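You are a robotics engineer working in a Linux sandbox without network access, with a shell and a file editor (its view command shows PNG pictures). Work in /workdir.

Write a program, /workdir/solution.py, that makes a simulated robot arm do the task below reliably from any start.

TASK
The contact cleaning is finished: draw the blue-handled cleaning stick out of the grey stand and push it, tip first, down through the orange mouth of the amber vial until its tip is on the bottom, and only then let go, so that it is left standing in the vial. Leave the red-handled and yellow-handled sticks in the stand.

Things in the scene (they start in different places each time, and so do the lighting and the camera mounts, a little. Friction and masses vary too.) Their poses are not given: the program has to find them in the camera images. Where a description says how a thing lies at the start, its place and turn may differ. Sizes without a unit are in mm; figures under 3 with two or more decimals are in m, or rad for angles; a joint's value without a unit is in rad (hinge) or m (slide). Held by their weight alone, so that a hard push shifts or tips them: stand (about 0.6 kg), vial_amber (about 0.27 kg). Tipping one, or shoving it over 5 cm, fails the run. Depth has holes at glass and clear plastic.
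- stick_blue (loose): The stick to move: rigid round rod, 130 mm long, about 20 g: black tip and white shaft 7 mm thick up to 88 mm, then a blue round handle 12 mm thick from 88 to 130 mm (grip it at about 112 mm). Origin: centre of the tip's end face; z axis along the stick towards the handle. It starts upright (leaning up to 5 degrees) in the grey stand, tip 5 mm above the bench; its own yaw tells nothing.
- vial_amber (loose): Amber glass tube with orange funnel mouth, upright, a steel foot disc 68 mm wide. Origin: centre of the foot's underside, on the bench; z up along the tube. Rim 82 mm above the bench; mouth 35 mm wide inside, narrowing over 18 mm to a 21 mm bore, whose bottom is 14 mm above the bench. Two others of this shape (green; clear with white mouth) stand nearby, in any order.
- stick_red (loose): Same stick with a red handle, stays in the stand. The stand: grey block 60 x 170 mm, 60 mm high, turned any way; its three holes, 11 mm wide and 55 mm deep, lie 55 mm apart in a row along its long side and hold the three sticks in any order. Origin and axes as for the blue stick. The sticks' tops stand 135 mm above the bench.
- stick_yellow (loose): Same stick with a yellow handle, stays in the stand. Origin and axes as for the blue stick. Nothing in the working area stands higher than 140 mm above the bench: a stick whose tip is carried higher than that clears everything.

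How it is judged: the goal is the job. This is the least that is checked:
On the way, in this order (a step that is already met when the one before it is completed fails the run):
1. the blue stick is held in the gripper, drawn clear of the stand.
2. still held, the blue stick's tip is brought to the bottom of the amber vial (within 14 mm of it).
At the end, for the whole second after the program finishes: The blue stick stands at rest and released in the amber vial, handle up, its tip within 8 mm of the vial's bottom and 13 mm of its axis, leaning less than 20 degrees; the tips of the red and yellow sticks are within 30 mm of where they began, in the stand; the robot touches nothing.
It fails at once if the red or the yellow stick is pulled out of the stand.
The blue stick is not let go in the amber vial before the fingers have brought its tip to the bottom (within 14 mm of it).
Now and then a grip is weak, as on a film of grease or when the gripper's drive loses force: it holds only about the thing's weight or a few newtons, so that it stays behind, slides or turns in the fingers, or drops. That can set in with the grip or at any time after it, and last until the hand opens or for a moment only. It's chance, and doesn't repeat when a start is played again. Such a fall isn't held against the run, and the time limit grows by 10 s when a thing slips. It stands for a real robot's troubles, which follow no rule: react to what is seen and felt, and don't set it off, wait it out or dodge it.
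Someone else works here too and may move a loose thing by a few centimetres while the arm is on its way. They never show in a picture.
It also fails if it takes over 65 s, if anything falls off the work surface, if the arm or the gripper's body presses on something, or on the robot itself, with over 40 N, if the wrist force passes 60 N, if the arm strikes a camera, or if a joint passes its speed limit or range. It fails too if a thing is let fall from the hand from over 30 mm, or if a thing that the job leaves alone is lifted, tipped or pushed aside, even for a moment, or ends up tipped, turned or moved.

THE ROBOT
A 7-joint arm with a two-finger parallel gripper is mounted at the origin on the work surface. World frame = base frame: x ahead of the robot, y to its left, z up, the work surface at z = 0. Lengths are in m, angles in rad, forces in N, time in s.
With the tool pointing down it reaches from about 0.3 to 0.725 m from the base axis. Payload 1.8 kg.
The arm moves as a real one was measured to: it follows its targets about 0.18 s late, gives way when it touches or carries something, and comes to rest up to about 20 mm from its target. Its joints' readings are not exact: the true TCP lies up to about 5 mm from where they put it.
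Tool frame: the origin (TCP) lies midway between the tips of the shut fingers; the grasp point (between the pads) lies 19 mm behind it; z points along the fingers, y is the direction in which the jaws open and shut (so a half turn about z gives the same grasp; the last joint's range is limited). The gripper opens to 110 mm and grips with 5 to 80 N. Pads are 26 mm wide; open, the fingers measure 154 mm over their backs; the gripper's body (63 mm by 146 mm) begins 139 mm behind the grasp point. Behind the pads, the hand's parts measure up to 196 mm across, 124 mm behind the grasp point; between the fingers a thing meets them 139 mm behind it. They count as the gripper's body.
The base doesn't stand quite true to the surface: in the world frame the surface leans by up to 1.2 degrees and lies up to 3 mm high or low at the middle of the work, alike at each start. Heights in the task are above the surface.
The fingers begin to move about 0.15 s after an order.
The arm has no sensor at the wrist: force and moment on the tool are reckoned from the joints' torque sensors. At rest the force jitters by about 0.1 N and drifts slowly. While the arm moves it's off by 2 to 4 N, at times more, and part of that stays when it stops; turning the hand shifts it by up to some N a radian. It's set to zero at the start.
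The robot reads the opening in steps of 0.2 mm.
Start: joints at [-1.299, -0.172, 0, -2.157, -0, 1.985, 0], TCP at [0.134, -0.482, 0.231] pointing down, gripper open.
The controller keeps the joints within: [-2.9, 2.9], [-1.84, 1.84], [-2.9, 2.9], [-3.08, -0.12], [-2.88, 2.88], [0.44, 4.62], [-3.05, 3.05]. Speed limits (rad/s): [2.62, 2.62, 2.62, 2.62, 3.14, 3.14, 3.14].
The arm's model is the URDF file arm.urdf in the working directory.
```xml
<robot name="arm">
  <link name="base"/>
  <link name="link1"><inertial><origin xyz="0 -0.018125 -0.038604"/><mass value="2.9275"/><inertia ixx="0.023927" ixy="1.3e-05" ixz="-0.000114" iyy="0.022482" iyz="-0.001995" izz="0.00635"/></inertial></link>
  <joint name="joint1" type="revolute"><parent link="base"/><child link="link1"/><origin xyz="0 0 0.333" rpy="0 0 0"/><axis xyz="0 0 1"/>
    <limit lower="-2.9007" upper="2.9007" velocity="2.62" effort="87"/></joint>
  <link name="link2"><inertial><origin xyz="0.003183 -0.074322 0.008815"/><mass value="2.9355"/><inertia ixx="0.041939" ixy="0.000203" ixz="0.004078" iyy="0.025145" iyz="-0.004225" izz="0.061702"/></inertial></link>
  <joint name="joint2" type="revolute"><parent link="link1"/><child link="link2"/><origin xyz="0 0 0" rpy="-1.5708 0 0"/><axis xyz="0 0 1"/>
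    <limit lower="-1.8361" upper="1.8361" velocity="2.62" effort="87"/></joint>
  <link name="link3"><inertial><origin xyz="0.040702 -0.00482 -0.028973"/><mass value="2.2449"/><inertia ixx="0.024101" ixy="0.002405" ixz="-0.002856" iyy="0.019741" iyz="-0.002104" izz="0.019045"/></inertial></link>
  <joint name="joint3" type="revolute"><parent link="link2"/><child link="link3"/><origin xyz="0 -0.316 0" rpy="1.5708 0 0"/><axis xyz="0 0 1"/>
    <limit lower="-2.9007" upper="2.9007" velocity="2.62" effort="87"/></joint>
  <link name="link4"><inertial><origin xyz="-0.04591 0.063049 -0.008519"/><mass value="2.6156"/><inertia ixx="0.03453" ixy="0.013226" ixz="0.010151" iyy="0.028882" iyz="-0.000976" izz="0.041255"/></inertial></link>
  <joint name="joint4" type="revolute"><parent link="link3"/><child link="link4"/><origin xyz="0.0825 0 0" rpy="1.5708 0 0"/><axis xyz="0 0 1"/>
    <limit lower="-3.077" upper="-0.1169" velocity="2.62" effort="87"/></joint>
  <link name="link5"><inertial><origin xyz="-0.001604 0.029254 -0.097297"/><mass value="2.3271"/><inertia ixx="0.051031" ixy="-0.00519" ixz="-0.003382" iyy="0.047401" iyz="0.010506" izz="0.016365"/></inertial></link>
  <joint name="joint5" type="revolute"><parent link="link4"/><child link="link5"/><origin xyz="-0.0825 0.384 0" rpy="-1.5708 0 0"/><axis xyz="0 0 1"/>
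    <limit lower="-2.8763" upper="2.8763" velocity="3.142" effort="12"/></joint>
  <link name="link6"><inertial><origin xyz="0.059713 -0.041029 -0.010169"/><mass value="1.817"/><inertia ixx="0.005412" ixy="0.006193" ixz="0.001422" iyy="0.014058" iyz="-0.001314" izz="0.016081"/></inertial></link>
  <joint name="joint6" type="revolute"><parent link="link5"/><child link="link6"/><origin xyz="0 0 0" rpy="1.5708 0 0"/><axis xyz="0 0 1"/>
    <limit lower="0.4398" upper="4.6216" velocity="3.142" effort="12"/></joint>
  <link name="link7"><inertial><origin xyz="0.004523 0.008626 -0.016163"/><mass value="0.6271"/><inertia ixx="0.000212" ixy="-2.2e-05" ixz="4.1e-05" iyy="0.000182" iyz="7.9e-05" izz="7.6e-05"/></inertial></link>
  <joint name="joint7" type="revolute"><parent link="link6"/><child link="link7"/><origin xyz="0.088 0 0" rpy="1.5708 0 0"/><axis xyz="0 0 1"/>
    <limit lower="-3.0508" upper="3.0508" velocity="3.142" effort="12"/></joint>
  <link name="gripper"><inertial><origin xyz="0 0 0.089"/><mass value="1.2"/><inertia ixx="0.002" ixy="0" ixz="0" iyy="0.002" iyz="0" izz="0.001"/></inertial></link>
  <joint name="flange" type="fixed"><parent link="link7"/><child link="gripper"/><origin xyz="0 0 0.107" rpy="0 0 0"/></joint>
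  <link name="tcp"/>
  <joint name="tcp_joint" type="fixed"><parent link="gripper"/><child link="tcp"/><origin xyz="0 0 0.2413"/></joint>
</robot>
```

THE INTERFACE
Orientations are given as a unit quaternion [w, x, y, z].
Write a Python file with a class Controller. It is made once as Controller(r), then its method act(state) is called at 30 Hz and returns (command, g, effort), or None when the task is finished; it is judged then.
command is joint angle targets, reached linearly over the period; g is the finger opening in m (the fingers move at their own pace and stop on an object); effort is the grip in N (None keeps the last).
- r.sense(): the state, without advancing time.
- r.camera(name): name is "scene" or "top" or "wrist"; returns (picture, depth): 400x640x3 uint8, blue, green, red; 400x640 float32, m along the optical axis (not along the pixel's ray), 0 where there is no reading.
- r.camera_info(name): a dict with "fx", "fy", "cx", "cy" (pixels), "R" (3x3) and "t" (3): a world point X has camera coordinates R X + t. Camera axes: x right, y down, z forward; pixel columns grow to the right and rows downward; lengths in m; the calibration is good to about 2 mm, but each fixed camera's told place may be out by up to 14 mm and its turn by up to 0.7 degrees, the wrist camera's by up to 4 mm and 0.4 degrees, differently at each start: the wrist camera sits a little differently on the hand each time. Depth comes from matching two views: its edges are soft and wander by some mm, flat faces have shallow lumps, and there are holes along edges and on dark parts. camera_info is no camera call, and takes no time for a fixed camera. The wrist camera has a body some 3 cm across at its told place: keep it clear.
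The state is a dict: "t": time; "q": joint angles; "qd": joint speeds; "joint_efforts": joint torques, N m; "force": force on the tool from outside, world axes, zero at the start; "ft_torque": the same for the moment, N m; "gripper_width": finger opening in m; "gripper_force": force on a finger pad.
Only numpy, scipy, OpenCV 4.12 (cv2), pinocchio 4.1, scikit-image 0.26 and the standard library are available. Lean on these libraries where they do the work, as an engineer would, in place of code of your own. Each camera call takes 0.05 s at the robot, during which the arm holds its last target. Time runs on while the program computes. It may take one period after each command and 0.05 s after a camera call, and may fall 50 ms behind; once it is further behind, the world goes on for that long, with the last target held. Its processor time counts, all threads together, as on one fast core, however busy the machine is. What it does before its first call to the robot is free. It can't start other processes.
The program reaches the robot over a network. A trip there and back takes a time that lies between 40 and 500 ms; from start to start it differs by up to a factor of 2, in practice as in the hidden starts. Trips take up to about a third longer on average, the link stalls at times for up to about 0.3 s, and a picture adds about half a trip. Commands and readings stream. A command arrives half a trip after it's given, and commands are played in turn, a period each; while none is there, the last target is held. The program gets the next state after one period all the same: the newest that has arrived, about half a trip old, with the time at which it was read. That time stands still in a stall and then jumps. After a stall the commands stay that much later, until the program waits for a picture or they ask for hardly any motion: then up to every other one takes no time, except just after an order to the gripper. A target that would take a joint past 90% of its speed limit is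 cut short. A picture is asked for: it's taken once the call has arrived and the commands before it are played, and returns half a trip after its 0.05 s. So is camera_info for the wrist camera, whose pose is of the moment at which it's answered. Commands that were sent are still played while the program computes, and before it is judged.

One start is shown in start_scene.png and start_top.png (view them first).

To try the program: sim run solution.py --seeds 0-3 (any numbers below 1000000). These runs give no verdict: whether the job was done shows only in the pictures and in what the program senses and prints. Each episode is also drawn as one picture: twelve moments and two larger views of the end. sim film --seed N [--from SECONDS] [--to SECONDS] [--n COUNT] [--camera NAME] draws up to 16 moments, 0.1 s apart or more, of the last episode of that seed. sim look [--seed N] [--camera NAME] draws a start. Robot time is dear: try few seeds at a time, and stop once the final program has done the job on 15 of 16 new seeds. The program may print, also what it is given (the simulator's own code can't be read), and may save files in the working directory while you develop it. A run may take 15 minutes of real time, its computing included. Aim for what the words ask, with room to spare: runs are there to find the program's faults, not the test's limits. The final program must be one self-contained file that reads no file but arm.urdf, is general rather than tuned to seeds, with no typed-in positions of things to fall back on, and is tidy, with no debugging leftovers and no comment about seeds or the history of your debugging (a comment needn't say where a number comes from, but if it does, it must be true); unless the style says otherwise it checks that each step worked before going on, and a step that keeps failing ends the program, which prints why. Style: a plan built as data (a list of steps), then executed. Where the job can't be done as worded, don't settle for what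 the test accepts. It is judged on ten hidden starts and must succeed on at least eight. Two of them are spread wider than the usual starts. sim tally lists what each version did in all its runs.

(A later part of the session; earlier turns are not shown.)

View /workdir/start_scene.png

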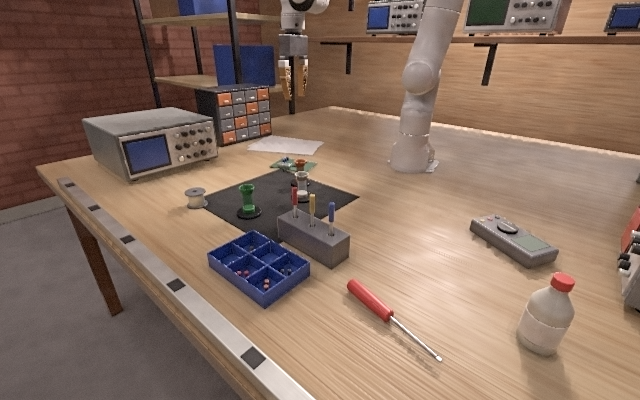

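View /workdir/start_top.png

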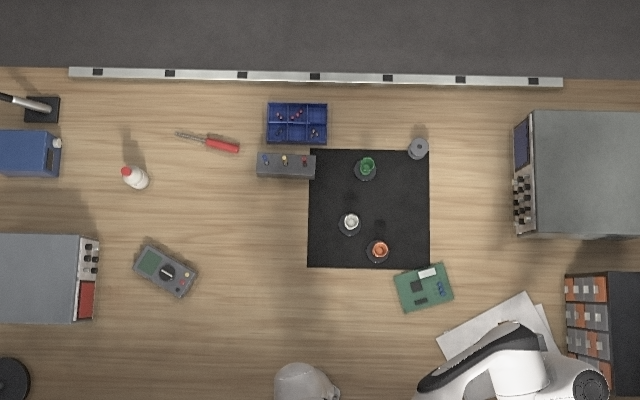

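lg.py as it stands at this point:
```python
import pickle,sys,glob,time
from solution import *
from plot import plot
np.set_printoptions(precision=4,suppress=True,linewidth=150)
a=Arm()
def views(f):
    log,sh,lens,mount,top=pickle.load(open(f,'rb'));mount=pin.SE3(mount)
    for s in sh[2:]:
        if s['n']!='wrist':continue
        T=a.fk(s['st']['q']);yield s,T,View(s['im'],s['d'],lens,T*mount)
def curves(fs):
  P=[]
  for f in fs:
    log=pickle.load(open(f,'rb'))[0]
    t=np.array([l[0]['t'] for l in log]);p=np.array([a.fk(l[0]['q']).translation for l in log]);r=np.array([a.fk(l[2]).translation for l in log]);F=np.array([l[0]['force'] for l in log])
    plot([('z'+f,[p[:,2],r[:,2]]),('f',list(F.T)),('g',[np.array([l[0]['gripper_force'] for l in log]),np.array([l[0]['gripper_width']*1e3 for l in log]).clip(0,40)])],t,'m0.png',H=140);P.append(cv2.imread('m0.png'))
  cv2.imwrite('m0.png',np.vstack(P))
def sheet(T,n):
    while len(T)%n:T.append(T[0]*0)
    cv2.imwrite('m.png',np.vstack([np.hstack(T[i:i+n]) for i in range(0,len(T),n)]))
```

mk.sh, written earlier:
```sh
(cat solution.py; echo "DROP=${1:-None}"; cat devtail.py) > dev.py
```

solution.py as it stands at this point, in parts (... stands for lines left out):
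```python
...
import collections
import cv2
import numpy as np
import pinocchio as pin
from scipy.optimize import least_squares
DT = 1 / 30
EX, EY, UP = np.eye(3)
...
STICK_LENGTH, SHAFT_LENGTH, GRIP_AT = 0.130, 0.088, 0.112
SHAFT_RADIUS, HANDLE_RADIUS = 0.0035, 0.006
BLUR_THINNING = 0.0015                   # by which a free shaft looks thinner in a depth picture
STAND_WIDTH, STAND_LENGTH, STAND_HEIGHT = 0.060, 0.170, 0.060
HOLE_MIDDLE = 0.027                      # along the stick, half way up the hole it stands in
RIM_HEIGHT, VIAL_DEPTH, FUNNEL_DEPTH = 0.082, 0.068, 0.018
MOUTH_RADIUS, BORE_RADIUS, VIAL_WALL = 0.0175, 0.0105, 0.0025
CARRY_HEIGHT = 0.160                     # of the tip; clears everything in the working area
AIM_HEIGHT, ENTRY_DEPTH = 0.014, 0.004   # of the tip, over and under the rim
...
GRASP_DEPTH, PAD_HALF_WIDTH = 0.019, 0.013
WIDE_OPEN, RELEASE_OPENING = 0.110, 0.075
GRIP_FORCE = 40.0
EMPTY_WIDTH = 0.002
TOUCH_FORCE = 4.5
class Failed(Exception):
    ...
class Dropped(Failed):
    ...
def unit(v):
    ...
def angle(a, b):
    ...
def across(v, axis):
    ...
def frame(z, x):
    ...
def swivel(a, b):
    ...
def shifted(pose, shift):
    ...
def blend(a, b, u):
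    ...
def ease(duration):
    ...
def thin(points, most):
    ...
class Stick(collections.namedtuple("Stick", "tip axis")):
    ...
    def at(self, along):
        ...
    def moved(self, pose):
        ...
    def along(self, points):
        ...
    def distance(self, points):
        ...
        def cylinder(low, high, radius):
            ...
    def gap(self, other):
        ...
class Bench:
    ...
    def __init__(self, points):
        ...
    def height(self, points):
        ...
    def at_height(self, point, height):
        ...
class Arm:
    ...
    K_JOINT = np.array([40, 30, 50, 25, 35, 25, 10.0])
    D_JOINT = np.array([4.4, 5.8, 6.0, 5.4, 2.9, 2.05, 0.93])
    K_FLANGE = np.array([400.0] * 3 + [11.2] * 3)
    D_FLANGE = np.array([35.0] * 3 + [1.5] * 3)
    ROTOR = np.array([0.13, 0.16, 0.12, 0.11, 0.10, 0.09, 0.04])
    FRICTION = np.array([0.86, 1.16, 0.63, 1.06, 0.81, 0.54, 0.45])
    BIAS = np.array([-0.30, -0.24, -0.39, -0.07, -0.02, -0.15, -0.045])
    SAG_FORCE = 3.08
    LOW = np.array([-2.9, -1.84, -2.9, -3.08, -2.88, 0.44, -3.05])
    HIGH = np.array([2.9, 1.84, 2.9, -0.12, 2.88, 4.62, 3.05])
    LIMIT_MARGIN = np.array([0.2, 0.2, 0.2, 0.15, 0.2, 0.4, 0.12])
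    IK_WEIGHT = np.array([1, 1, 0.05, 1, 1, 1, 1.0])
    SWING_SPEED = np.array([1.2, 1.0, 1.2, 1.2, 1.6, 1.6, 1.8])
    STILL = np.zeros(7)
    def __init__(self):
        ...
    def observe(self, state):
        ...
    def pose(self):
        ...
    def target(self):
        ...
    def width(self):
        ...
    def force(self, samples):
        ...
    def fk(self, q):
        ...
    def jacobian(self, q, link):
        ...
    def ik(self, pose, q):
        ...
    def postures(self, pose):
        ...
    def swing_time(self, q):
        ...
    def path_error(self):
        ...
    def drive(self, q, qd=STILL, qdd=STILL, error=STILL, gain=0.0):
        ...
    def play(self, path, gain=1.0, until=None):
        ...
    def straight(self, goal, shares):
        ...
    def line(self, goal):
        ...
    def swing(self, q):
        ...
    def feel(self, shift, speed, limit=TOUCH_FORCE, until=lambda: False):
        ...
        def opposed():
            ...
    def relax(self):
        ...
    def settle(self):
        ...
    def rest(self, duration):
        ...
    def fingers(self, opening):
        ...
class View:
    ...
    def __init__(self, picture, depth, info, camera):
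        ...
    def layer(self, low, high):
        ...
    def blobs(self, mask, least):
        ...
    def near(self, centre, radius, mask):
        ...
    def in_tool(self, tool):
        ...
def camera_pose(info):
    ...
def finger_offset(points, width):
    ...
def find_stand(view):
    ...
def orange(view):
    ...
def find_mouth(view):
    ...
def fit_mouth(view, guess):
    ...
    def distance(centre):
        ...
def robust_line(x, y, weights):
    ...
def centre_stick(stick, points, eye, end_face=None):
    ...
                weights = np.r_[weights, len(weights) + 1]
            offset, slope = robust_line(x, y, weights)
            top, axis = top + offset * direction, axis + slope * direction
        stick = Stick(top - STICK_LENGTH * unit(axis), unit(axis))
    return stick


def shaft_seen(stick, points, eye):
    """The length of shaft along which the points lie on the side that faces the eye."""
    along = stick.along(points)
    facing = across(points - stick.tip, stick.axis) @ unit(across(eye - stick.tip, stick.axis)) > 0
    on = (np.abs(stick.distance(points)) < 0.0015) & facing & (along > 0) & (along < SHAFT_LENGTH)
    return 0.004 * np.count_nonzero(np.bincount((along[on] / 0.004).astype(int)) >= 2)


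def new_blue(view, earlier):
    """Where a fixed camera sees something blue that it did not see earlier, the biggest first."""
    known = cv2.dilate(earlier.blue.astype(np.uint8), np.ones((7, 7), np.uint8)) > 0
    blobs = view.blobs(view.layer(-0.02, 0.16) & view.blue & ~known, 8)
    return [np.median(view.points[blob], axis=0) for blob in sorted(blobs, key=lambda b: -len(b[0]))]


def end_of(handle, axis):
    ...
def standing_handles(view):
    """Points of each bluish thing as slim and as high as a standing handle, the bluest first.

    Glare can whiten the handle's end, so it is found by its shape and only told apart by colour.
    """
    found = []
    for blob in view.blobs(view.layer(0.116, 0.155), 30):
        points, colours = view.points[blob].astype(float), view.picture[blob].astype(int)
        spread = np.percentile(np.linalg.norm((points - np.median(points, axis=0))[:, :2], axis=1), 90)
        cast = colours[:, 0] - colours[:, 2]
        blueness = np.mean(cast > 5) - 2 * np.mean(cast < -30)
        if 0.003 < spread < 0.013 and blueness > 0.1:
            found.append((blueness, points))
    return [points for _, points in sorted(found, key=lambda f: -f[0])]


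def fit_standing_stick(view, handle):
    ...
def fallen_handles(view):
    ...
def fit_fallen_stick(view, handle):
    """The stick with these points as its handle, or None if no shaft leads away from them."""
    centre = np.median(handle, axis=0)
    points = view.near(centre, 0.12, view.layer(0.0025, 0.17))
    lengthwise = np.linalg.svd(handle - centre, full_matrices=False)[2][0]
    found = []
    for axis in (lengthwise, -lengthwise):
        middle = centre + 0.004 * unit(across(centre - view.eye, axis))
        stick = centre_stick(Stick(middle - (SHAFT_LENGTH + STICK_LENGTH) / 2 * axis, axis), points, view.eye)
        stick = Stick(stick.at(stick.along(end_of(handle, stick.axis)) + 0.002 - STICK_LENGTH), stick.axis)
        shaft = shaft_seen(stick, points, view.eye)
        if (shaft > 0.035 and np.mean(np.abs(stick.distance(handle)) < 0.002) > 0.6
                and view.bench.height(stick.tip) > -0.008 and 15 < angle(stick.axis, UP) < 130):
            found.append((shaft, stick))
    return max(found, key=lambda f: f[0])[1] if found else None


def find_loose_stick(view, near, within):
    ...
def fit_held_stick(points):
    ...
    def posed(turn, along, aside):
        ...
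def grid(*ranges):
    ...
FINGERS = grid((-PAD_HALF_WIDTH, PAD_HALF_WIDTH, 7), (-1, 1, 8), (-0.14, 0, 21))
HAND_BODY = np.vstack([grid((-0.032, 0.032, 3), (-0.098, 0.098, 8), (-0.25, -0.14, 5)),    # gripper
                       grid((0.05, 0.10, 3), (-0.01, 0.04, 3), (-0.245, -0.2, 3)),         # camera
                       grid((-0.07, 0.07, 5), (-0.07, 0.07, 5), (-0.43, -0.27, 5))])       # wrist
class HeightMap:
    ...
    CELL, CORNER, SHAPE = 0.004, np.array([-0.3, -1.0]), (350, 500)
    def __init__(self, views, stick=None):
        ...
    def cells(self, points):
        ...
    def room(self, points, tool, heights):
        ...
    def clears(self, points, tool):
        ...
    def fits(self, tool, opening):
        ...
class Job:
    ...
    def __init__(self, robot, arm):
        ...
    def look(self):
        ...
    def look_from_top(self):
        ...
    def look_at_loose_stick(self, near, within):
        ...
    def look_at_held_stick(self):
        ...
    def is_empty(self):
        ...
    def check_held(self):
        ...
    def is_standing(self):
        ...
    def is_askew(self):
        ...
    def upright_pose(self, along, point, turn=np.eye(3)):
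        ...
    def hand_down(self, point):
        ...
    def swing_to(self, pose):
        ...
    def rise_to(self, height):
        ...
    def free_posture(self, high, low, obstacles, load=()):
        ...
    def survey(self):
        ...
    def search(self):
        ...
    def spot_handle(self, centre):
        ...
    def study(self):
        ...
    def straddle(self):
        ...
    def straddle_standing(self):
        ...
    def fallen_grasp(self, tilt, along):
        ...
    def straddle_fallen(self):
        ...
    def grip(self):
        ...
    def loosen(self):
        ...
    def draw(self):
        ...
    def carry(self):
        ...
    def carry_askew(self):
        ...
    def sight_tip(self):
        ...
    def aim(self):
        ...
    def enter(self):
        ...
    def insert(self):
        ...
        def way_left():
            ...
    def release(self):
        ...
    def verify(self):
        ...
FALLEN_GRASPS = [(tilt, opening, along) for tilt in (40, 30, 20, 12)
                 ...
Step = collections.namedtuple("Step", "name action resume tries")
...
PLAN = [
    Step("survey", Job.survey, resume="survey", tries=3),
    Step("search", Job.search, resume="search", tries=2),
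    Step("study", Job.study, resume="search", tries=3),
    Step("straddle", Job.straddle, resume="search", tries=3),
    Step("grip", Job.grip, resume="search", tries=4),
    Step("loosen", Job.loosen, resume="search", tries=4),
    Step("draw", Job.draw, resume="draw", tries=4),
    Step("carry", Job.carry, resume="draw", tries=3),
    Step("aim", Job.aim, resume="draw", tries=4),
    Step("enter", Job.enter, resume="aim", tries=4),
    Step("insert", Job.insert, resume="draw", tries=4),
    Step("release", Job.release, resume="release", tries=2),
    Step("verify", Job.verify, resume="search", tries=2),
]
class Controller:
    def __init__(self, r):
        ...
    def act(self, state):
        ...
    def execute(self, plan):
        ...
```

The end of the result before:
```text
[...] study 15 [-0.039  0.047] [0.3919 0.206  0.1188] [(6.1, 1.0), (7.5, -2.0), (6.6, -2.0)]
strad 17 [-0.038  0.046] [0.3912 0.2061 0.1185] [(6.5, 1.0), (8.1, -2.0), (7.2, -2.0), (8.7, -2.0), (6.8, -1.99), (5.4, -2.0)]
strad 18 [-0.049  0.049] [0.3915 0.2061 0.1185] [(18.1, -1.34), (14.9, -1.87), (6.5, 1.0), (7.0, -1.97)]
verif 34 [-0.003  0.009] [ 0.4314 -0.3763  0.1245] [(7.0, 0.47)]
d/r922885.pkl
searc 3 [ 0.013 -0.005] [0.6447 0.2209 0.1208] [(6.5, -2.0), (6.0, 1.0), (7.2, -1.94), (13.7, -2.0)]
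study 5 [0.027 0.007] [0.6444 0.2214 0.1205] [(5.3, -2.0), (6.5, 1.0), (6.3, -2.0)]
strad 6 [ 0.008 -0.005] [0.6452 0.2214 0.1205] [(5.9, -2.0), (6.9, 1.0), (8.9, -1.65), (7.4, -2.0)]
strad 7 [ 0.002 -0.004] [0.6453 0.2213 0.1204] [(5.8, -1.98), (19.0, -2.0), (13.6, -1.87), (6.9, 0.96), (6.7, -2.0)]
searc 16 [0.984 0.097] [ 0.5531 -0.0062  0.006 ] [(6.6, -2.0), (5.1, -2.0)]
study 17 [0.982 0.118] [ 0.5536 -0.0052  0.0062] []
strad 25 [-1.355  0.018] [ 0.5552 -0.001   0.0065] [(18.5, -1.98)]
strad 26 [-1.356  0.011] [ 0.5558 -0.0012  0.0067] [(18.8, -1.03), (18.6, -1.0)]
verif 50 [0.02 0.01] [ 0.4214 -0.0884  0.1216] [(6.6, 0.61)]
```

```bash
cd /workdir; python3 - <<'E'
s=open('solution.py').read()
def rep(a,b):
    global s
    assert s.count(a)==1,(s.count(a),a)
    s=s.replace(a,b)
a=s.index('def shaft_seen');b=s.index('def new_blue')
s=s[:a]+'''def shaft_seen(stick, points, pale, eye):
    """The length along which the shaft shows as a pale ridge among the points."""
    front = unit(across(eye - stick.tip, stick.axis))

    def stretches(cloud, low, high):
        offsets, along = cloud - stick.tip, stick.along(cloud)
        u, v = offsets @ front, offsets @ np.cross(stick.axis, front)
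        chosen = (along > 0) & (along < SHAFT_LENGTH) & (v > low) & (v < high) & (np.abs(u - 0.003) < 0.0022)
        return np.bincount((along[chosen] / 0.004).astype(int), minlength=23) >= 2

    flat = stretches(points, -0.011, -0.007) & stretches(points, 0.007, 0.011)
    return 0.004 * np.count_nonzero(stretches(pale, -0.002, 0.002) & ~flat)


'''+s[b:]
rep('''    lengthwise = np.linalg.svd(handle - centre, full_matrices=False)[2][0]
    found = []
''','''    pale = view.near(centre, 0.12, view.layer(0.0025, 0.17) & (view.saturation < 90))
    lengthwise = np.linalg.svd(handle - centre, full_matrices=False)[2][0]
    found = []
''')
rep("shaft_seen(stick, points, view.eye)","shaft_seen(stick, points, pale, view.eye)")
rep("np.mean(cast > 5) - 2 * np.mean(cast < -30)","np.mean(cast > 5) - np.mean(cast < -30)")
open('solution.py','w').write(s)
E
python3 - <<'E'
from lg import *
import solution
o=shaft_seen;L=[]
def f(*a):
    r=o(*a);L.append(round(float(r),3));return r
solution.shaft_seen=f
for fn in glob.glob('d/r*.pkl'):
  for s,P,v in views(fn):
    if s['tag'] in('search','study','straddle','verify'):
        for h in fallen_handles(v):
            L.clear();k=fit_fallen_stick(v,h)
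            if max(L)>.015 and h[:,2].max()<.08:print(fn,s['tag'],np.median(h,0),L,k is not None)
E
sh mk.sh "('draw',48,8,.014)"; sim run dev.py --seeds 14-16 | sed 's/array//g; s/ m \[.*//';sh mk.sh "('insert',15,6,.014)"; sim run dev.py --seeds 17 | sed 's/array//g; s/ m \[.*//'
```

```text
d/r116890.pkl search [ 0.5771 -0.3797  0.0122] [0.0, 0.084] True
d/r116890.pkl search [ 0.2939 -0.3736  0.0174] [0.0, 0.024] False
d/r116890.pkl study [ 0.2964 -0.3762  0.0176] [0.0, 0.024] False
d/r116890.pkl study [ 0.5799 -0.384   0.012 ] [0.0, 0.088] True
d/r116890.pkl search [ 0.5771 -0.3795  0.0125] [0.0, 0.084] True
d/r116890.pkl search [ 0.2939 -0.3736  0.0168] [0.02, 0.02] False
d/r116890.pkl study [ 0.2964 -0.3762  0.0178] [0.0, 0.024] False
d/r116890.pkl study [ 0.5799 -0.3837  0.0123] [0.0, 0.088] True
d/r116890.pkl search [ 0.5772 -0.3795  0.0126] [0.0, 0.088] True
d/r116890.pkl search [ 0.2938 -0.3736  0.017 ] [0.016, 0.02] False
d/r116890.pkl study [ 0.297  -0.3761  0.0177] [0.0, 0.028] False
d/r116890.pkl study [ 0.5799 -0.3837  0.0125] [0.0, 0.088] True
d/r922885.pkl search [ 0.5535 -0.0061  0.0095] [0.008, 0.084] True
d/r922885.pkl study [ 0.5541 -0.0051  0.0101] [0.0, 0.088] True
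d/r922885.pkl straddle [ 0.5562 -0.0011  0.011 ] [0.088, 0.0] True
d/r922885.pkl straddle [ 0.5572 -0.0008  0.0116] [0.088, 0.0] True
d/r043540.pkl search [ 0.6496 -0.0566  0.0146] [0.004, 0.084] True
d/r043540.pkl study [ 0.6508 -0.0558  0.0152] [0.0, 0.088] True
d/r043540.pkl straddle [ 0.6505 -0.0527  0.0158] [0.088, 0.0] True
d/r043540.pkl straddle [ 0.6509 -0.0525  0.0158] [0.088, 0.0] True
seed 14: ran (23.59 s, 0.36 s of it while the program computed)
  peaks (forces smoothed over 0.04 s; joint_speed as a share of its limit): {'wrist_N': 6.01, 'joint_speed': 0.46}
  printed:
    0.2 survey w=110.4 gf=0 None
    3.5 search w=109.9 gf=0 None
    4.9 study w=60.0 gf=0 (([0.632 , 0.2262, 0.0102]), ([-0.0196,  0.0021,  0.9998]))
    7.4 straddle w=50.0 gf=0 (([0.6328, 0.2273, 0.0101]), ([-0.0247, -0.0092,  0.9997]))
    7.9 grip w=8.9 gf=40 (([ 0.0001, -0.0006,  0.0936]), ([-0.    ,  0.0049, -1.    ]))
    9.0 loosen w=8.9 gf=40 (([-0.    ,  0.    ,  0.0934]), ([-0.0102, -0.    , -0.9999]))
    10.8 draw w=8.9 gf=40 (([-0.0007,  0.    ,  0.0934]), ([-0.0033, -0.    , -1.    ]))
    13.6 carry w=8.9 gf=40 (([-0.0007,  0.    ,  0.0934]), ([-0.0033, -0.    , -1.    ]))
    15.2 aim w=8.9 gf=40 (([-0.001 ,  0.    ,  0.0934]), ([ 0.0008, -0.    , -1.    ]))
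    16.4 enter w=8.9 gf=40 (([0.0001, 0.    , 0.0933]), ([-0.0103, -0.    , -0.9999]))
    19.6 insert w=8.9 gf=40 (([0.0001, 0.    , 0.0934]), ([-0.0115, -0.    , -0.9999]))
    21.9 release w=74.9 gf=0 (([0.6328, 0.2273, 0.0101]), ([-0.0247, -0.0092,  0.9997]))
    The stick stands in the vial: tip about -1.0 mm over the bottom, handle 1.0 degrees off the vial's axis
    22.3 verify w=74.9 gf=0 (([0.6328, 0.2273, 0.0101]), ([-0.0247, -0.0092,  0.9997]))
    Done after 22.3 s.
    d/r647474.pkl
seed 15: ran (34.72 s, 0.5 s of it while the program computed)
  peaks (forces smoothed over 0.04 s; joint_speed as a share of its limit): {'wrist_N': 4.34, 'joint_speed': 0.47}
  printed:
    0.2 survey w=110.2 gf=0 None
    3.4 search w=109.9 gf=0 None
    4.8 study w=60.0 gf=0 (([0.4773, 0.1607, 0.0079]), ([0.0039, 0.0018, 1.    ]))
    7.4 straddle w=50.0 gf=0 (([0.479 , 0.1608, 0.0082]), ([-0.0026,  0.0041,  1.    ]))
    7.9 grip w=8.7 gf=40 (([0.0005, 0.0014, 0.0937]), ([-0.0039, -0.0059, -1.    ]))
    10.1 s, loosen failed: the grip is weak
    13.6 search w=109.9 gf=0 (([0.479 , 0.1608, 0.0082]), ([-0.0026,  0.0041,  1.    ]))
    15.1 study w=60.0 gf=0 (([0.4763, 0.1617, 0.0081]), ([ 0.006 , -0.0052,  1.    ]))
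    17.6 straddle w=50.0 gf=0 (([0.4766, 0.1615, 0.0081]), ([ 0.0097, -0.0004,  1.    ]))
    18.2 grip w=6.9 gf=40 (([-0.0004,  0.0007,  0.0933]), ([ 0.0072, -0.0038, -1.    ]))
    19.7 loosen w=6.9 gf=40 (([0.0006, 0.    , 0.0927]), ([-0.0061, -0.    , -1.    ]))
    21.5 draw w=6.9 gf=40 (([0.0006, 0.    , 0.0929]), ([-0.0053, -0.    , -1.    ]))
    24.6 carry w=6.9 gf=40 (([0.0006, 0.    , 0.0929]), ([-0.0053, -0.    , -1.    ]))
    26.3 aim w=6.9 gf=40 (([0.0001, 0.    , 0.0931]), ([-0.0033, -0.    , -1.    ]))
    27.5 enter w=6.9 gf=40 (([0.0005, 0.    , 0.0929]), ([-0.0059, -0.    , -1.    ]))
    30.6 insert w=6.9 gf=40 (([-0.0001,  0.    ,  0.093 ]), ([-0.0001, -0.    , -1.    ]))
    33.0 release w=74.9 gf=0 (([0.4766, 0.1615, 0.0081]), ([ 0.0097, -0.0004,  1.    ]))
    The stick stands in the vial: tip about -1.2 mm over the bottom, handle 0.5 degrees off the vial's axis
    33.3 verify w=74.9 gf=0 (([0.4766, 0.1615, 0.0081]), ([ 0.0097, -0.0004,  1.    ]))
    Done after 33.3 s.
    d/r175695.pkl
seed 16: ran (23.94 s, 0.48 s of it while the program computed)
  peaks (forces smoothed over 0.04 s; joint_speed as a share of its limit): {'wrist_N': 6.59, 'joint_speed': 0.47}; upsets: ['vial_amber was moved 20 mm at 13.0 s']
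  printed:
    0.2 survey w=110.2 gf=0 None
    3.6 search w=109.9 gf=0 None
    5.3 study w=60.0 gf=0 (([0.6279, 0.2336, 0.0123]), ([-0.0125, -0.0001,  0.9999]))
    7.9 straddle w=50.0 gf=0 (([0.6285, 0.235 , 0.0122]), ([-0.0175, -0.0128,  0.9998]))
    8.4 grip w=8.7 gf=40 (([-0.0006,  0.0011,  0.0934]), ([ 0.0033, -0.0132, -0.9999]))
    9.5 loosen w=8.7 gf=40 (([-0.0004,  0.    ,  0.0933]), ([-0.0086, -0.    , -1.    ]))
    11.3 draw w=8.7 gf=40 (([-0.001 ,  0.    ,  0.0934]), ([-0., -0., -1.]))
    13.6 carry w=8.7 gf=40 (([-0.001 ,  0.    ,  0.0934]), ([-0., -0., -1.]))
    15.3 aim w=8.7 gf=40 (([-0.0012,  0.    ,  0.0931]), ([ 0.0014, -0.    , -1.    ]))
    16.5 enter w=8.7 gf=40 (([-0.0011,  0.    ,  0.0932]), ([-0.0024, -0.    , -1.    ]))
    19.9 insert w=8.9 gf=40 (([-0.0004,  0.    ,  0.0932]), ([-0.0073, -0.    , -1.    ]))
    22.2 release w=74.9 gf=0 (([0.6285, 0.235 , 0.0122]), ([-0.0175, -0.0128,  0.9998]))
    The stick stands in the vial: tip about -1.7 mm over the bottom, handle 0.3 degrees off the vial's axis
    22.6 verify w=74.9 gf=0 (([0.6285, 0.235 , 0.0122]), ([-0.0175, -0.0128,  0.9998]))
    Done after 22.6 s.
    d/r562392.pkl
seed 14 drawn, picture: /workdir/pics/film_21_14.png
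seed 15 drawn, picture: /workdir/pics/film_21_15.png
seed 16 drawn, picture: /workdir/pics/film_21_16.png
3 run
seed 17: ran (22.11 s, 0.33 s of it while the program computed)
  peaks (forces smoothed over 0.04 s; joint_speed as a share of its limit): {'wrist_N': 9.8, 'joint_speed': 0.46}
  printed:
    0.2 survey w=110.4 gf=0 None
    3.3 search w=109.9 gf=0 None
    4.7 study w=60.0 gf=0 (([0.5866, 0.1469, 0.0096]), ([-0.0274, -0.0155,  0.9995]))
    7.4 straddle w=50.0 gf=0 (([0.5857, 0.1466, 0.0097]), ([-0.0117, -0.0075,  0.9999]))
    8.0 grip w=8.9 gf=40 (([-0.0012, -0.0012,  0.0936]), ([ 0.0109,  0.0033, -0.9999]))
    9.1 loosen w=8.9 gf=40 (([-0.0004,  0.    ,  0.0933]), ([-0.0063, -0.    , -1.    ]))
    10.9 draw w=8.9 gf=40 (([-0.0015,  0.    ,  0.0933]), ([ 0.0041, -0.    , -1.    ]))
    13.6 carry w=8.9 gf=40 (([-0.0015,  0.    ,  0.0933]), ([ 0.0041, -0.    , -1.    ]))
    15.3 aim w=8.9 gf=40 (([-0.0012,  0.    ,  0.0933]), ([ 0.0024, -0.    , -1.    ]))
    16.5 enter w=8.9 gf=40 (([-0.0006,  0.    ,  0.0933]), ([-0.0034, -0.    , -1.    ]))
    18.1 insert w=5.6 gf=40 (([0.0023, 0.    , 0.1193]), ([-0.0152, -0.    , -0.9999]))
    20.4 release w=74.9 gf=0 (([0.5857, 0.1466, 0.0097]), ([-0.0117, -0.0075,  0.9999]))
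    The stick stands in the vial: tip about -0.4 mm over the bottom, handle 1.8 degrees off the vial's axis
    20.8 verify w=74.9 gf=0 (([0.5857, 0.1466, 0.0097]), ([-0.0117, -0.0075,  0.9999]))
    Done after 20.8 s.
    d/r855610.pkl
seed 17 drawn, picture: /workdir/pics/film_22_17.png
1 run
```

```bash
cd /workdir; sh mk.sh "('draw',38,8,.014)"; sim run dev.py --seeds 18-20 | sed 's/array//g; s/ m \[.*//';sh mk.sh "('aim',8,10,.014)"; sim run dev.py --seeds 21-22 | sed 's/array//g; s/ m \[.*//'
```

```text
seed 18: ran (38.54 s, 0.58 s of it while the program computed)
  peaks (forces smoothed over 0.04 s; joint_speed as a share of its limit): {'wrist_N': 5.61, 'joint_speed': 0.46}; upsets: ['vial_amber was moved 35 mm at 28.0 s']
  printed:
    0.3 survey w=110.2 gf=0 None
    4.7 search w=109.9 gf=0 None
    6.2 study w=60.0 gf=0 (([0.4061, 0.2151, 0.0068]), ([-0.0085,  0.0067,  0.9999]))
    8.8 straddle w=50.0 gf=0 (([0.406 , 0.2163, 0.0068]), ([-0.0042, -0.0059,  1.    ]))
    9.3 grip w=8.7 gf=40 (([-0.0015, -0.0008,  0.0937]), ([ 0.0132,  0.0078, -0.9999]))
    10.8 loosen w=8.7 gf=40 (([-0.0021,  0.    ,  0.0937]), ([ 0.0138, -0.    , -0.9999]))
    13.8 s, draw failed: the stick has slipped out of the fingers
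    16.1 search w=109.9 gf=0 (([0.406 , 0.2163, 0.0068]), ([-0.0042, -0.0059,  1.    ]))
    17.6 study w=60.0 gf=0 (([0.4077, 0.2151, 0.0066]), ([-0.0774,  0.0035,  0.997 ]))
    20.2 straddle w=50.0 gf=0 (([0.4075, 0.2164, 0.0068]), ([-0.0725, -0.0074,  0.9973]))
    20.7 grip w=8.7 gf=40 (([-0.0017, -0.0003,  0.0937]), ([ 0.0134,  0.0074, -0.9999]))
    21.9 loosen w=8.7 gf=40 (([-0.001 ,  0.    ,  0.0935]), ([ 0.0017, -0.    , -1.    ]))
    23.7 draw w=8.7 gf=40 (([-0.001 ,  0.    ,  0.0937]), ([-0.0001, -0.    , -1.    ]))
    26.9 carry w=8.7 gf=40 (([-0.001 ,  0.    ,  0.0937]), ([-0.0001, -0.    , -1.    ]))
    29.9 aim w=8.7 gf=40 (([-0.001 ,  0.    ,  0.0938]), ([-0.0003, -0.    , -1.    ]))
    31.2 enter w=8.7 gf=40 (([-0.0015,  0.    ,  0.0938]), ([ 0.0068, -0.    , -1.    ]))
    34.4 insert w=8.7 gf=40 (([-0.002 ,  0.    ,  0.0936]), ([ 0.0113, -0.    , -0.9999]))
    36.7 release w=74.9 gf=0 (([0.4075, 0.2164, 0.0068]), ([-0.0725, -0.0074,  0.9973]))
    The stick stands in the vial: tip about -0.8 mm over the bottom, handle 0.9 degrees off the vial's axis
    37.1 verify w=74.9 gf=0 (([0.4075, 0.2164, 0.0068]), ([-0.0725, -0.0074,  0.9973]))
    Done after 37.1 s.
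    d/r612188.pkl
seed 19: ran (35.89 s, 0.55 s of it while the program computed)
  peaks (forces smoothed over 0.04 s; joint_speed as a share of its limit): {'wrist_N': 7.26, 'joint_speed': 0.46}
  printed:
    0.3 survey w=110.2 gf=0 None
    3.9 search w=109.9 gf=0 None
    5.3 study w=60.0 gf=0 (([0.5607, 0.1734, 0.0067]), ([-0.0131, -0.0148,  0.9998]))
    8.0 straddle w=50.0 gf=0 (([0.5613, 0.1732, 0.007 ]), ([-0.0151, -0.0132,  0.9998]))
    8.5 grip w=8.9 gf=40 (([ 0.0017, -0.001 ,  0.0935]), ([-0.0172,  0.0102, -0.9998]))
    9.7 loosen w=8.9 gf=40 (([0.0009, 0.    , 0.0933]), ([-0.0141, -0.    , -0.9999]))
    13.0 s, draw failed: the stick has slipped out of the fingers
    15.3 search w=109.9 gf=0 (([0.5613, 0.1732, 0.007 ]), ([-0.0151, -0.0132,  0.9998]))
    16.8 study w=60.0 gf=0 (([0.5598, 0.1737, 0.0067]), ([ 0.0433, -0.0488,  0.9979]))
    19.4 straddle w=50.0 gf=0 (([0.5601, 0.1753, 0.0073]), ([ 0.0456, -0.0608,  0.9971]))
    20.0 grip w=8.9 gf=40 (([ 0.0012, -0.001 ,  0.093 ]), ([-0.0107,  0.0152, -0.9998]))
    21.2 loosen w=8.9 gf=40 (([-0.0004,  0.    ,  0.0928]), ([-0.0015, -0.    , -1.    ]))
    23.1 draw w=8.9 gf=40 (([0.    , 0.    , 0.0928]), ([-0.0074, -0.    , -1.    ]))
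    25.3 carry w=8.9 gf=40 (([0.    , 0.    , 0.0928]), ([-0.0074, -0.    , -1.    ]))
    27.1 aim w=8.9 gf=40 (([-0.0011,  0.    ,  0.0929]), ([ 0.0036, -0.    , -1.    ]))
    28.3 enter w=8.9 gf=40 (([-0.0002,  0.    ,  0.0929]), ([-0.0011, -0.    , -1.    ]))
    31.7 insert w=8.9 gf=40 (([-0.0007,  0.    ,  0.0929]), ([ 0.001, -0.   , -1.   ]))
    34.1 release w=74.9 gf=0 (([0.5601, 0.1753, 0.0073]), ([ 0.0456, -0.0608,  0.9971]))
    The stick stands in the vial: tip about -1.0 mm over the bottom, handle 0.6 degrees off the vial's axis
    34.5 verify w=74.9 gf=0 (([0.5601, 0.1753, 0.0073]), ([ 0.0456, -0.0608,  0.9971]))
    Done after 34.5 s.
    d/r153542.pkl
seed 20: ran (35.85 s, 0.64 s of it while the program computed)
  peaks (forces smoothed over 0.04 s; joint_speed as a share of its limit): {'wrist_N': 8.42, 'joint_speed': 0.47}; upsets: ['vial_amber was moved 26 mm at 24.3 s']
  printed:
    0.3 survey w=110.2 gf=0 None
    3.4 search w=109.9 gf=0 None
    4.8 study w=60.0 gf=0 (([0.5626, 0.1774, 0.01  ]), ([-0.0188, -0.0206,  0.9996]))
    7.4 straddle w=50.0 gf=0 (([0.5635, 0.1772, 0.0097]), ([-0.0277, -0.0189,  0.9994]))
    8.0 grip w=8.7 gf=40 (([0.0001, 0.0006, 0.0938]), ([-0.0005, -0.0045, -1.    ]))
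    9.2 loosen w=8.7 gf=40 (([0.0017, 0.    , 0.0937]), ([-0.0253, -0.    , -0.9997]))
    12.4 s, draw failed: the stick has slipped out of the fingers
    14.8 search w=109.9 gf=0 (([0.5635, 0.1772, 0.0097]), ([-0.0277, -0.0189,  0.9994]))
    16.2 study w=60.0 gf=0 (([0.5637, 0.1795, 0.0101]), ([ 0.0013, -0.0877,  0.9961]))
    18.9 straddle w=50.0 gf=0 (([0.5624, 0.1791, 0.01  ]), ([ 0.0089, -0.0869,  0.9962]))
    19.5 grip w=8.7 gf=40 (([-0.0005, -0.0003,  0.0936]), ([ 0.001 ,  0.0042, -1.    ]))
    20.7 loosen w=8.7 gf=40 (([0.0014, 0.    , 0.0934]), ([-0.0262, -0.    , -0.9997]))
    22.6 draw w=8.7 gf=40 (([0.0003, 0.    , 0.0936]), ([-0.0165, -0.    , -0.9999]))
    25.2 carry w=8.7 gf=40 (([0.0003, 0.    , 0.0936]), ([-0.0165, -0.    , -0.9999]))
    26.9 aim w=8.7 gf=40 (([0.0003, 0.    , 0.0933]), ([-0.0154, -0.    , -0.9999]))
    28.2 enter w=8.7 gf=40 (([0.0008, 0.    , 0.0935]), ([-0.0198, -0.    , -0.9998]))
    31.7 insert w=8.9 gf=40 (([0.0015, 0.    , 0.0934]), ([-0.0279, -0.    , -0.9996]))
    34.0 release w=74.9 gf=0 (([0.5624, 0.1791, 0.01  ]), ([ 0.0089, -0.0869,  0.9962]))
    The stick stands in the vial: tip about -1.5 mm over the bottom, handle 0.7 degrees off the vial's axis
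    34.4 verify w=74.9 gf=0 (([0.5624, 0.1791, 0.01  ]), ([ 0.0089, -0.0869,  0.9962]))
    Done after 34.4 s.
    d/r395560.pkl
seed 18 drawn, picture: /workdir/pics/film_25_18.png
seed 19 drawn, picture: /workdir/pics/film_25_19.png
seed 20 drawn, picture: /workdir/pics/film_25_20.png
3 run
seed 21: ran (38.59 s, 0.67 s of it while the program computed)
  peaks (forces smoothed over 0.04 s; joint_speed as a share of its limit): {'wrist_N': 7.13, 'joint_speed': 0.46}
  printed:
    0.3 survey w=110.2 gf=0 None
    3.6 search w=109.9 gf=0 None
    5.1 study w=60.0 gf=0 (([0.5414, 0.1065, 0.0068]), ([-0.0036, -0.0033,  1.    ]))
    7.8 straddle w=50.0 gf=0 (([0.5438, 0.1062, 0.0071]), ([-0.022 ,  0.0025,  0.9998]))
    8.4 grip w=8.9 gf=40 (([0.0007, 0.001 , 0.0935]), ([-0.0037, -0.0097, -0.9999]))
    9.7 loosen w=8.9 gf=40 (([0.0007, 0.    , 0.0933]), ([-0.0095, -0.    , -1.    ]))
    11.6 draw w=8.9 gf=40 (([-0.0005,  0.    ,  0.0933]), ([ 0.0018, -0.    , -1.    ]))
    12.9 carry w=8.9 gf=40 (([-0.0005,  0.    ,  0.0933]), ([ 0.0018, -0.    , -1.    ]))
    14.7 s, aim failed: the stick has slipped out of the fingers
    17.9 search w=109.9 gf=0 (([0.5438, 0.1062, 0.0071]), ([-0.022 ,  0.0025,  0.9998]))
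    19.6 study w=60.0 gf=0 (([0.4196, 0.0438, 0.0123]), ([ 0.2085, -0.0317,  0.9775]))
    22.6 straddle w=50.0 gf=0 (([0.4181, 0.0371, 0.0131]), ([0.231 , 0.0219, 0.9727]))
    23.2 grip w=8.9 gf=40 (([-0.0003,  0.0008,  0.0936]), ([ 0.0094, -0.0096, -0.9999]))
    24.8 loosen w=8.9 gf=40 (([-0.0025,  0.    ,  0.0934]), ([ 0.018 , -0.    , -0.9998]))
    26.6 draw w=8.9 gf=40 (([-0.0031,  0.    ,  0.0936]), ([ 0.0236, -0.    , -0.9997]))
    28.0 carry w=8.9 gf=40 (([-0.0031,  0.    ,  0.0936]), ([ 0.0236, -0.    , -0.9997]))
    29.7 aim w=8.9 gf=40 (([-0.0026,  0.    ,  0.0934]), ([ 0.0184, -0.    , -0.9998]))
    31.0 enter w=8.9 gf=40 (([-0.0027,  0.    ,  0.0934]), ([ 0.0194, -0.    , -0.9998]))
    34.3 insert w=8.9 gf=40 (([-0.0032,  0.    ,  0.0933]), ([ 0.0258, -0.    , -0.9997]))
    36.7 release w=74.9 gf=0 (([0.4181, 0.0371, 0.0131]), ([0.231 , 0.0219, 0.9727]))
    The stick stands in the vial: tip about -0.5 mm over the bottom, handle 1.8 degrees off the vial's axis
    37.1 verify w=74.9 gf=0 (([0.4181, 0.0371, 0.0131]), ([0.231 , 0.0219, 0.9727]))
    Done after 37.1 s.
    d/r952008.pkl
seed 22: ran (37.05 s, 0.57 s of it while the program computed)
  peaks (forces smoothed over 0.04 s; joint_speed as a share of its limit): {'wrist_N': 6.95, 'joint_speed': 0.46}
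  printed:
    0.2 survey w=110.2 gf=0 None
    3.0 search w=109.9 gf=0 None
    4.5 study w=60.0 gf=0 (([0.5451, 0.0424, 0.0047]), ([-0.0235, -0.0106,  0.9997]))
    7.7 straddle w=50.0 gf=0 (([0.5457, 0.043 , 0.0046]), ([-0.0266, -0.0167,  0.9995]))
    8.2 grip w=8.9 gf=40 (([-0.0013, -0.0013,  0.0929]), ([ 0.011 ,  0.0092, -0.9999]))
    9.4 loosen w=8.9 gf=40 (([-0.0006,  0.    ,  0.0927]), ([-0.001, -0.   , -1.   ]))
    11.2 draw w=8.9 gf=40 (([-0.0008,  0.    ,  0.0927]), ([-0.0027, -0.    , -1.    ]))
    12.5 carry w=7.1 gf=40 (([-0.0008,  0.    ,  0.0927]), ([-0.0027, -0.    , -1.    ]))
    14.1 s, aim failed: the stick has slipped out of the fingers
    17.1 search w=109.9 gf=0 (([0.5457, 0.043 , 0.0046]), ([-0.0266, -0.0167,  0.9995]))
    18.5 study w=60.0 gf=0 (([ 0.5928, -0.1065,  0.0144]), ([-0.2731,  0.103 ,  0.9565]))
    21.5 straddle w=50.0 gf=0 (([ 0.592 , -0.106 ,  0.0134]), ([-0.2649,  0.0989,  0.9592]))
    22.1 grip w=7.1 gf=40 (([ 0.0021, -0.0033,  0.0938]), ([-0.018 ,  0.0297, -0.9994]))
    23.7 loosen w=7.1 gf=40 (([0.0034, 0.    , 0.0933]), ([-0.035 , -0.    , -0.9994]))
    25.4 draw w=7.1 gf=40 (([0.0027, 0.    , 0.0935]), ([-0.0294, -0.    , -0.9996]))
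    26.8 carry w=7.1 gf=40 (([0.0027, 0.    , 0.0935]), ([-0.0294, -0.    , -0.9996]))
    28.4 aim w=7.1 gf=40 (([0.0031, 0.    , 0.0933]), ([-0.0344, -0.    , -0.9994]))
    29.6 enter w=7.1 gf=40 (([0.0034, 0.    , 0.0933]), ([-0.0375, -0.    , -0.9993]))
    33.0 insert w=7.1 gf=40 (([0.0024, 0.    , 0.0933]), ([-0.0266, -0.    , -0.9996]))
    35.3 release w=74.9 gf=0 (([ 0.592 , -0.106 ,  0.0134]), ([-0.2649,  0.0989,  0.9592]))
    The stick stands in the vial: tip about -1.5 mm over the bottom, handle 1.8 degrees off the vial's axis
    35.7 verify w=74.9 gf=0 (([ 0.592 , -0.106 ,  0.0134]), ([-0.2649,  0.0989,  0.9592]))
    Done after 35.7 s.
    d/r839610.pkl
seed 21 drawn, picture: /workdir/pics/film_27_21.png
seed 22 drawn, picture: /workdir/pics/film_27_22.png
2 run
```

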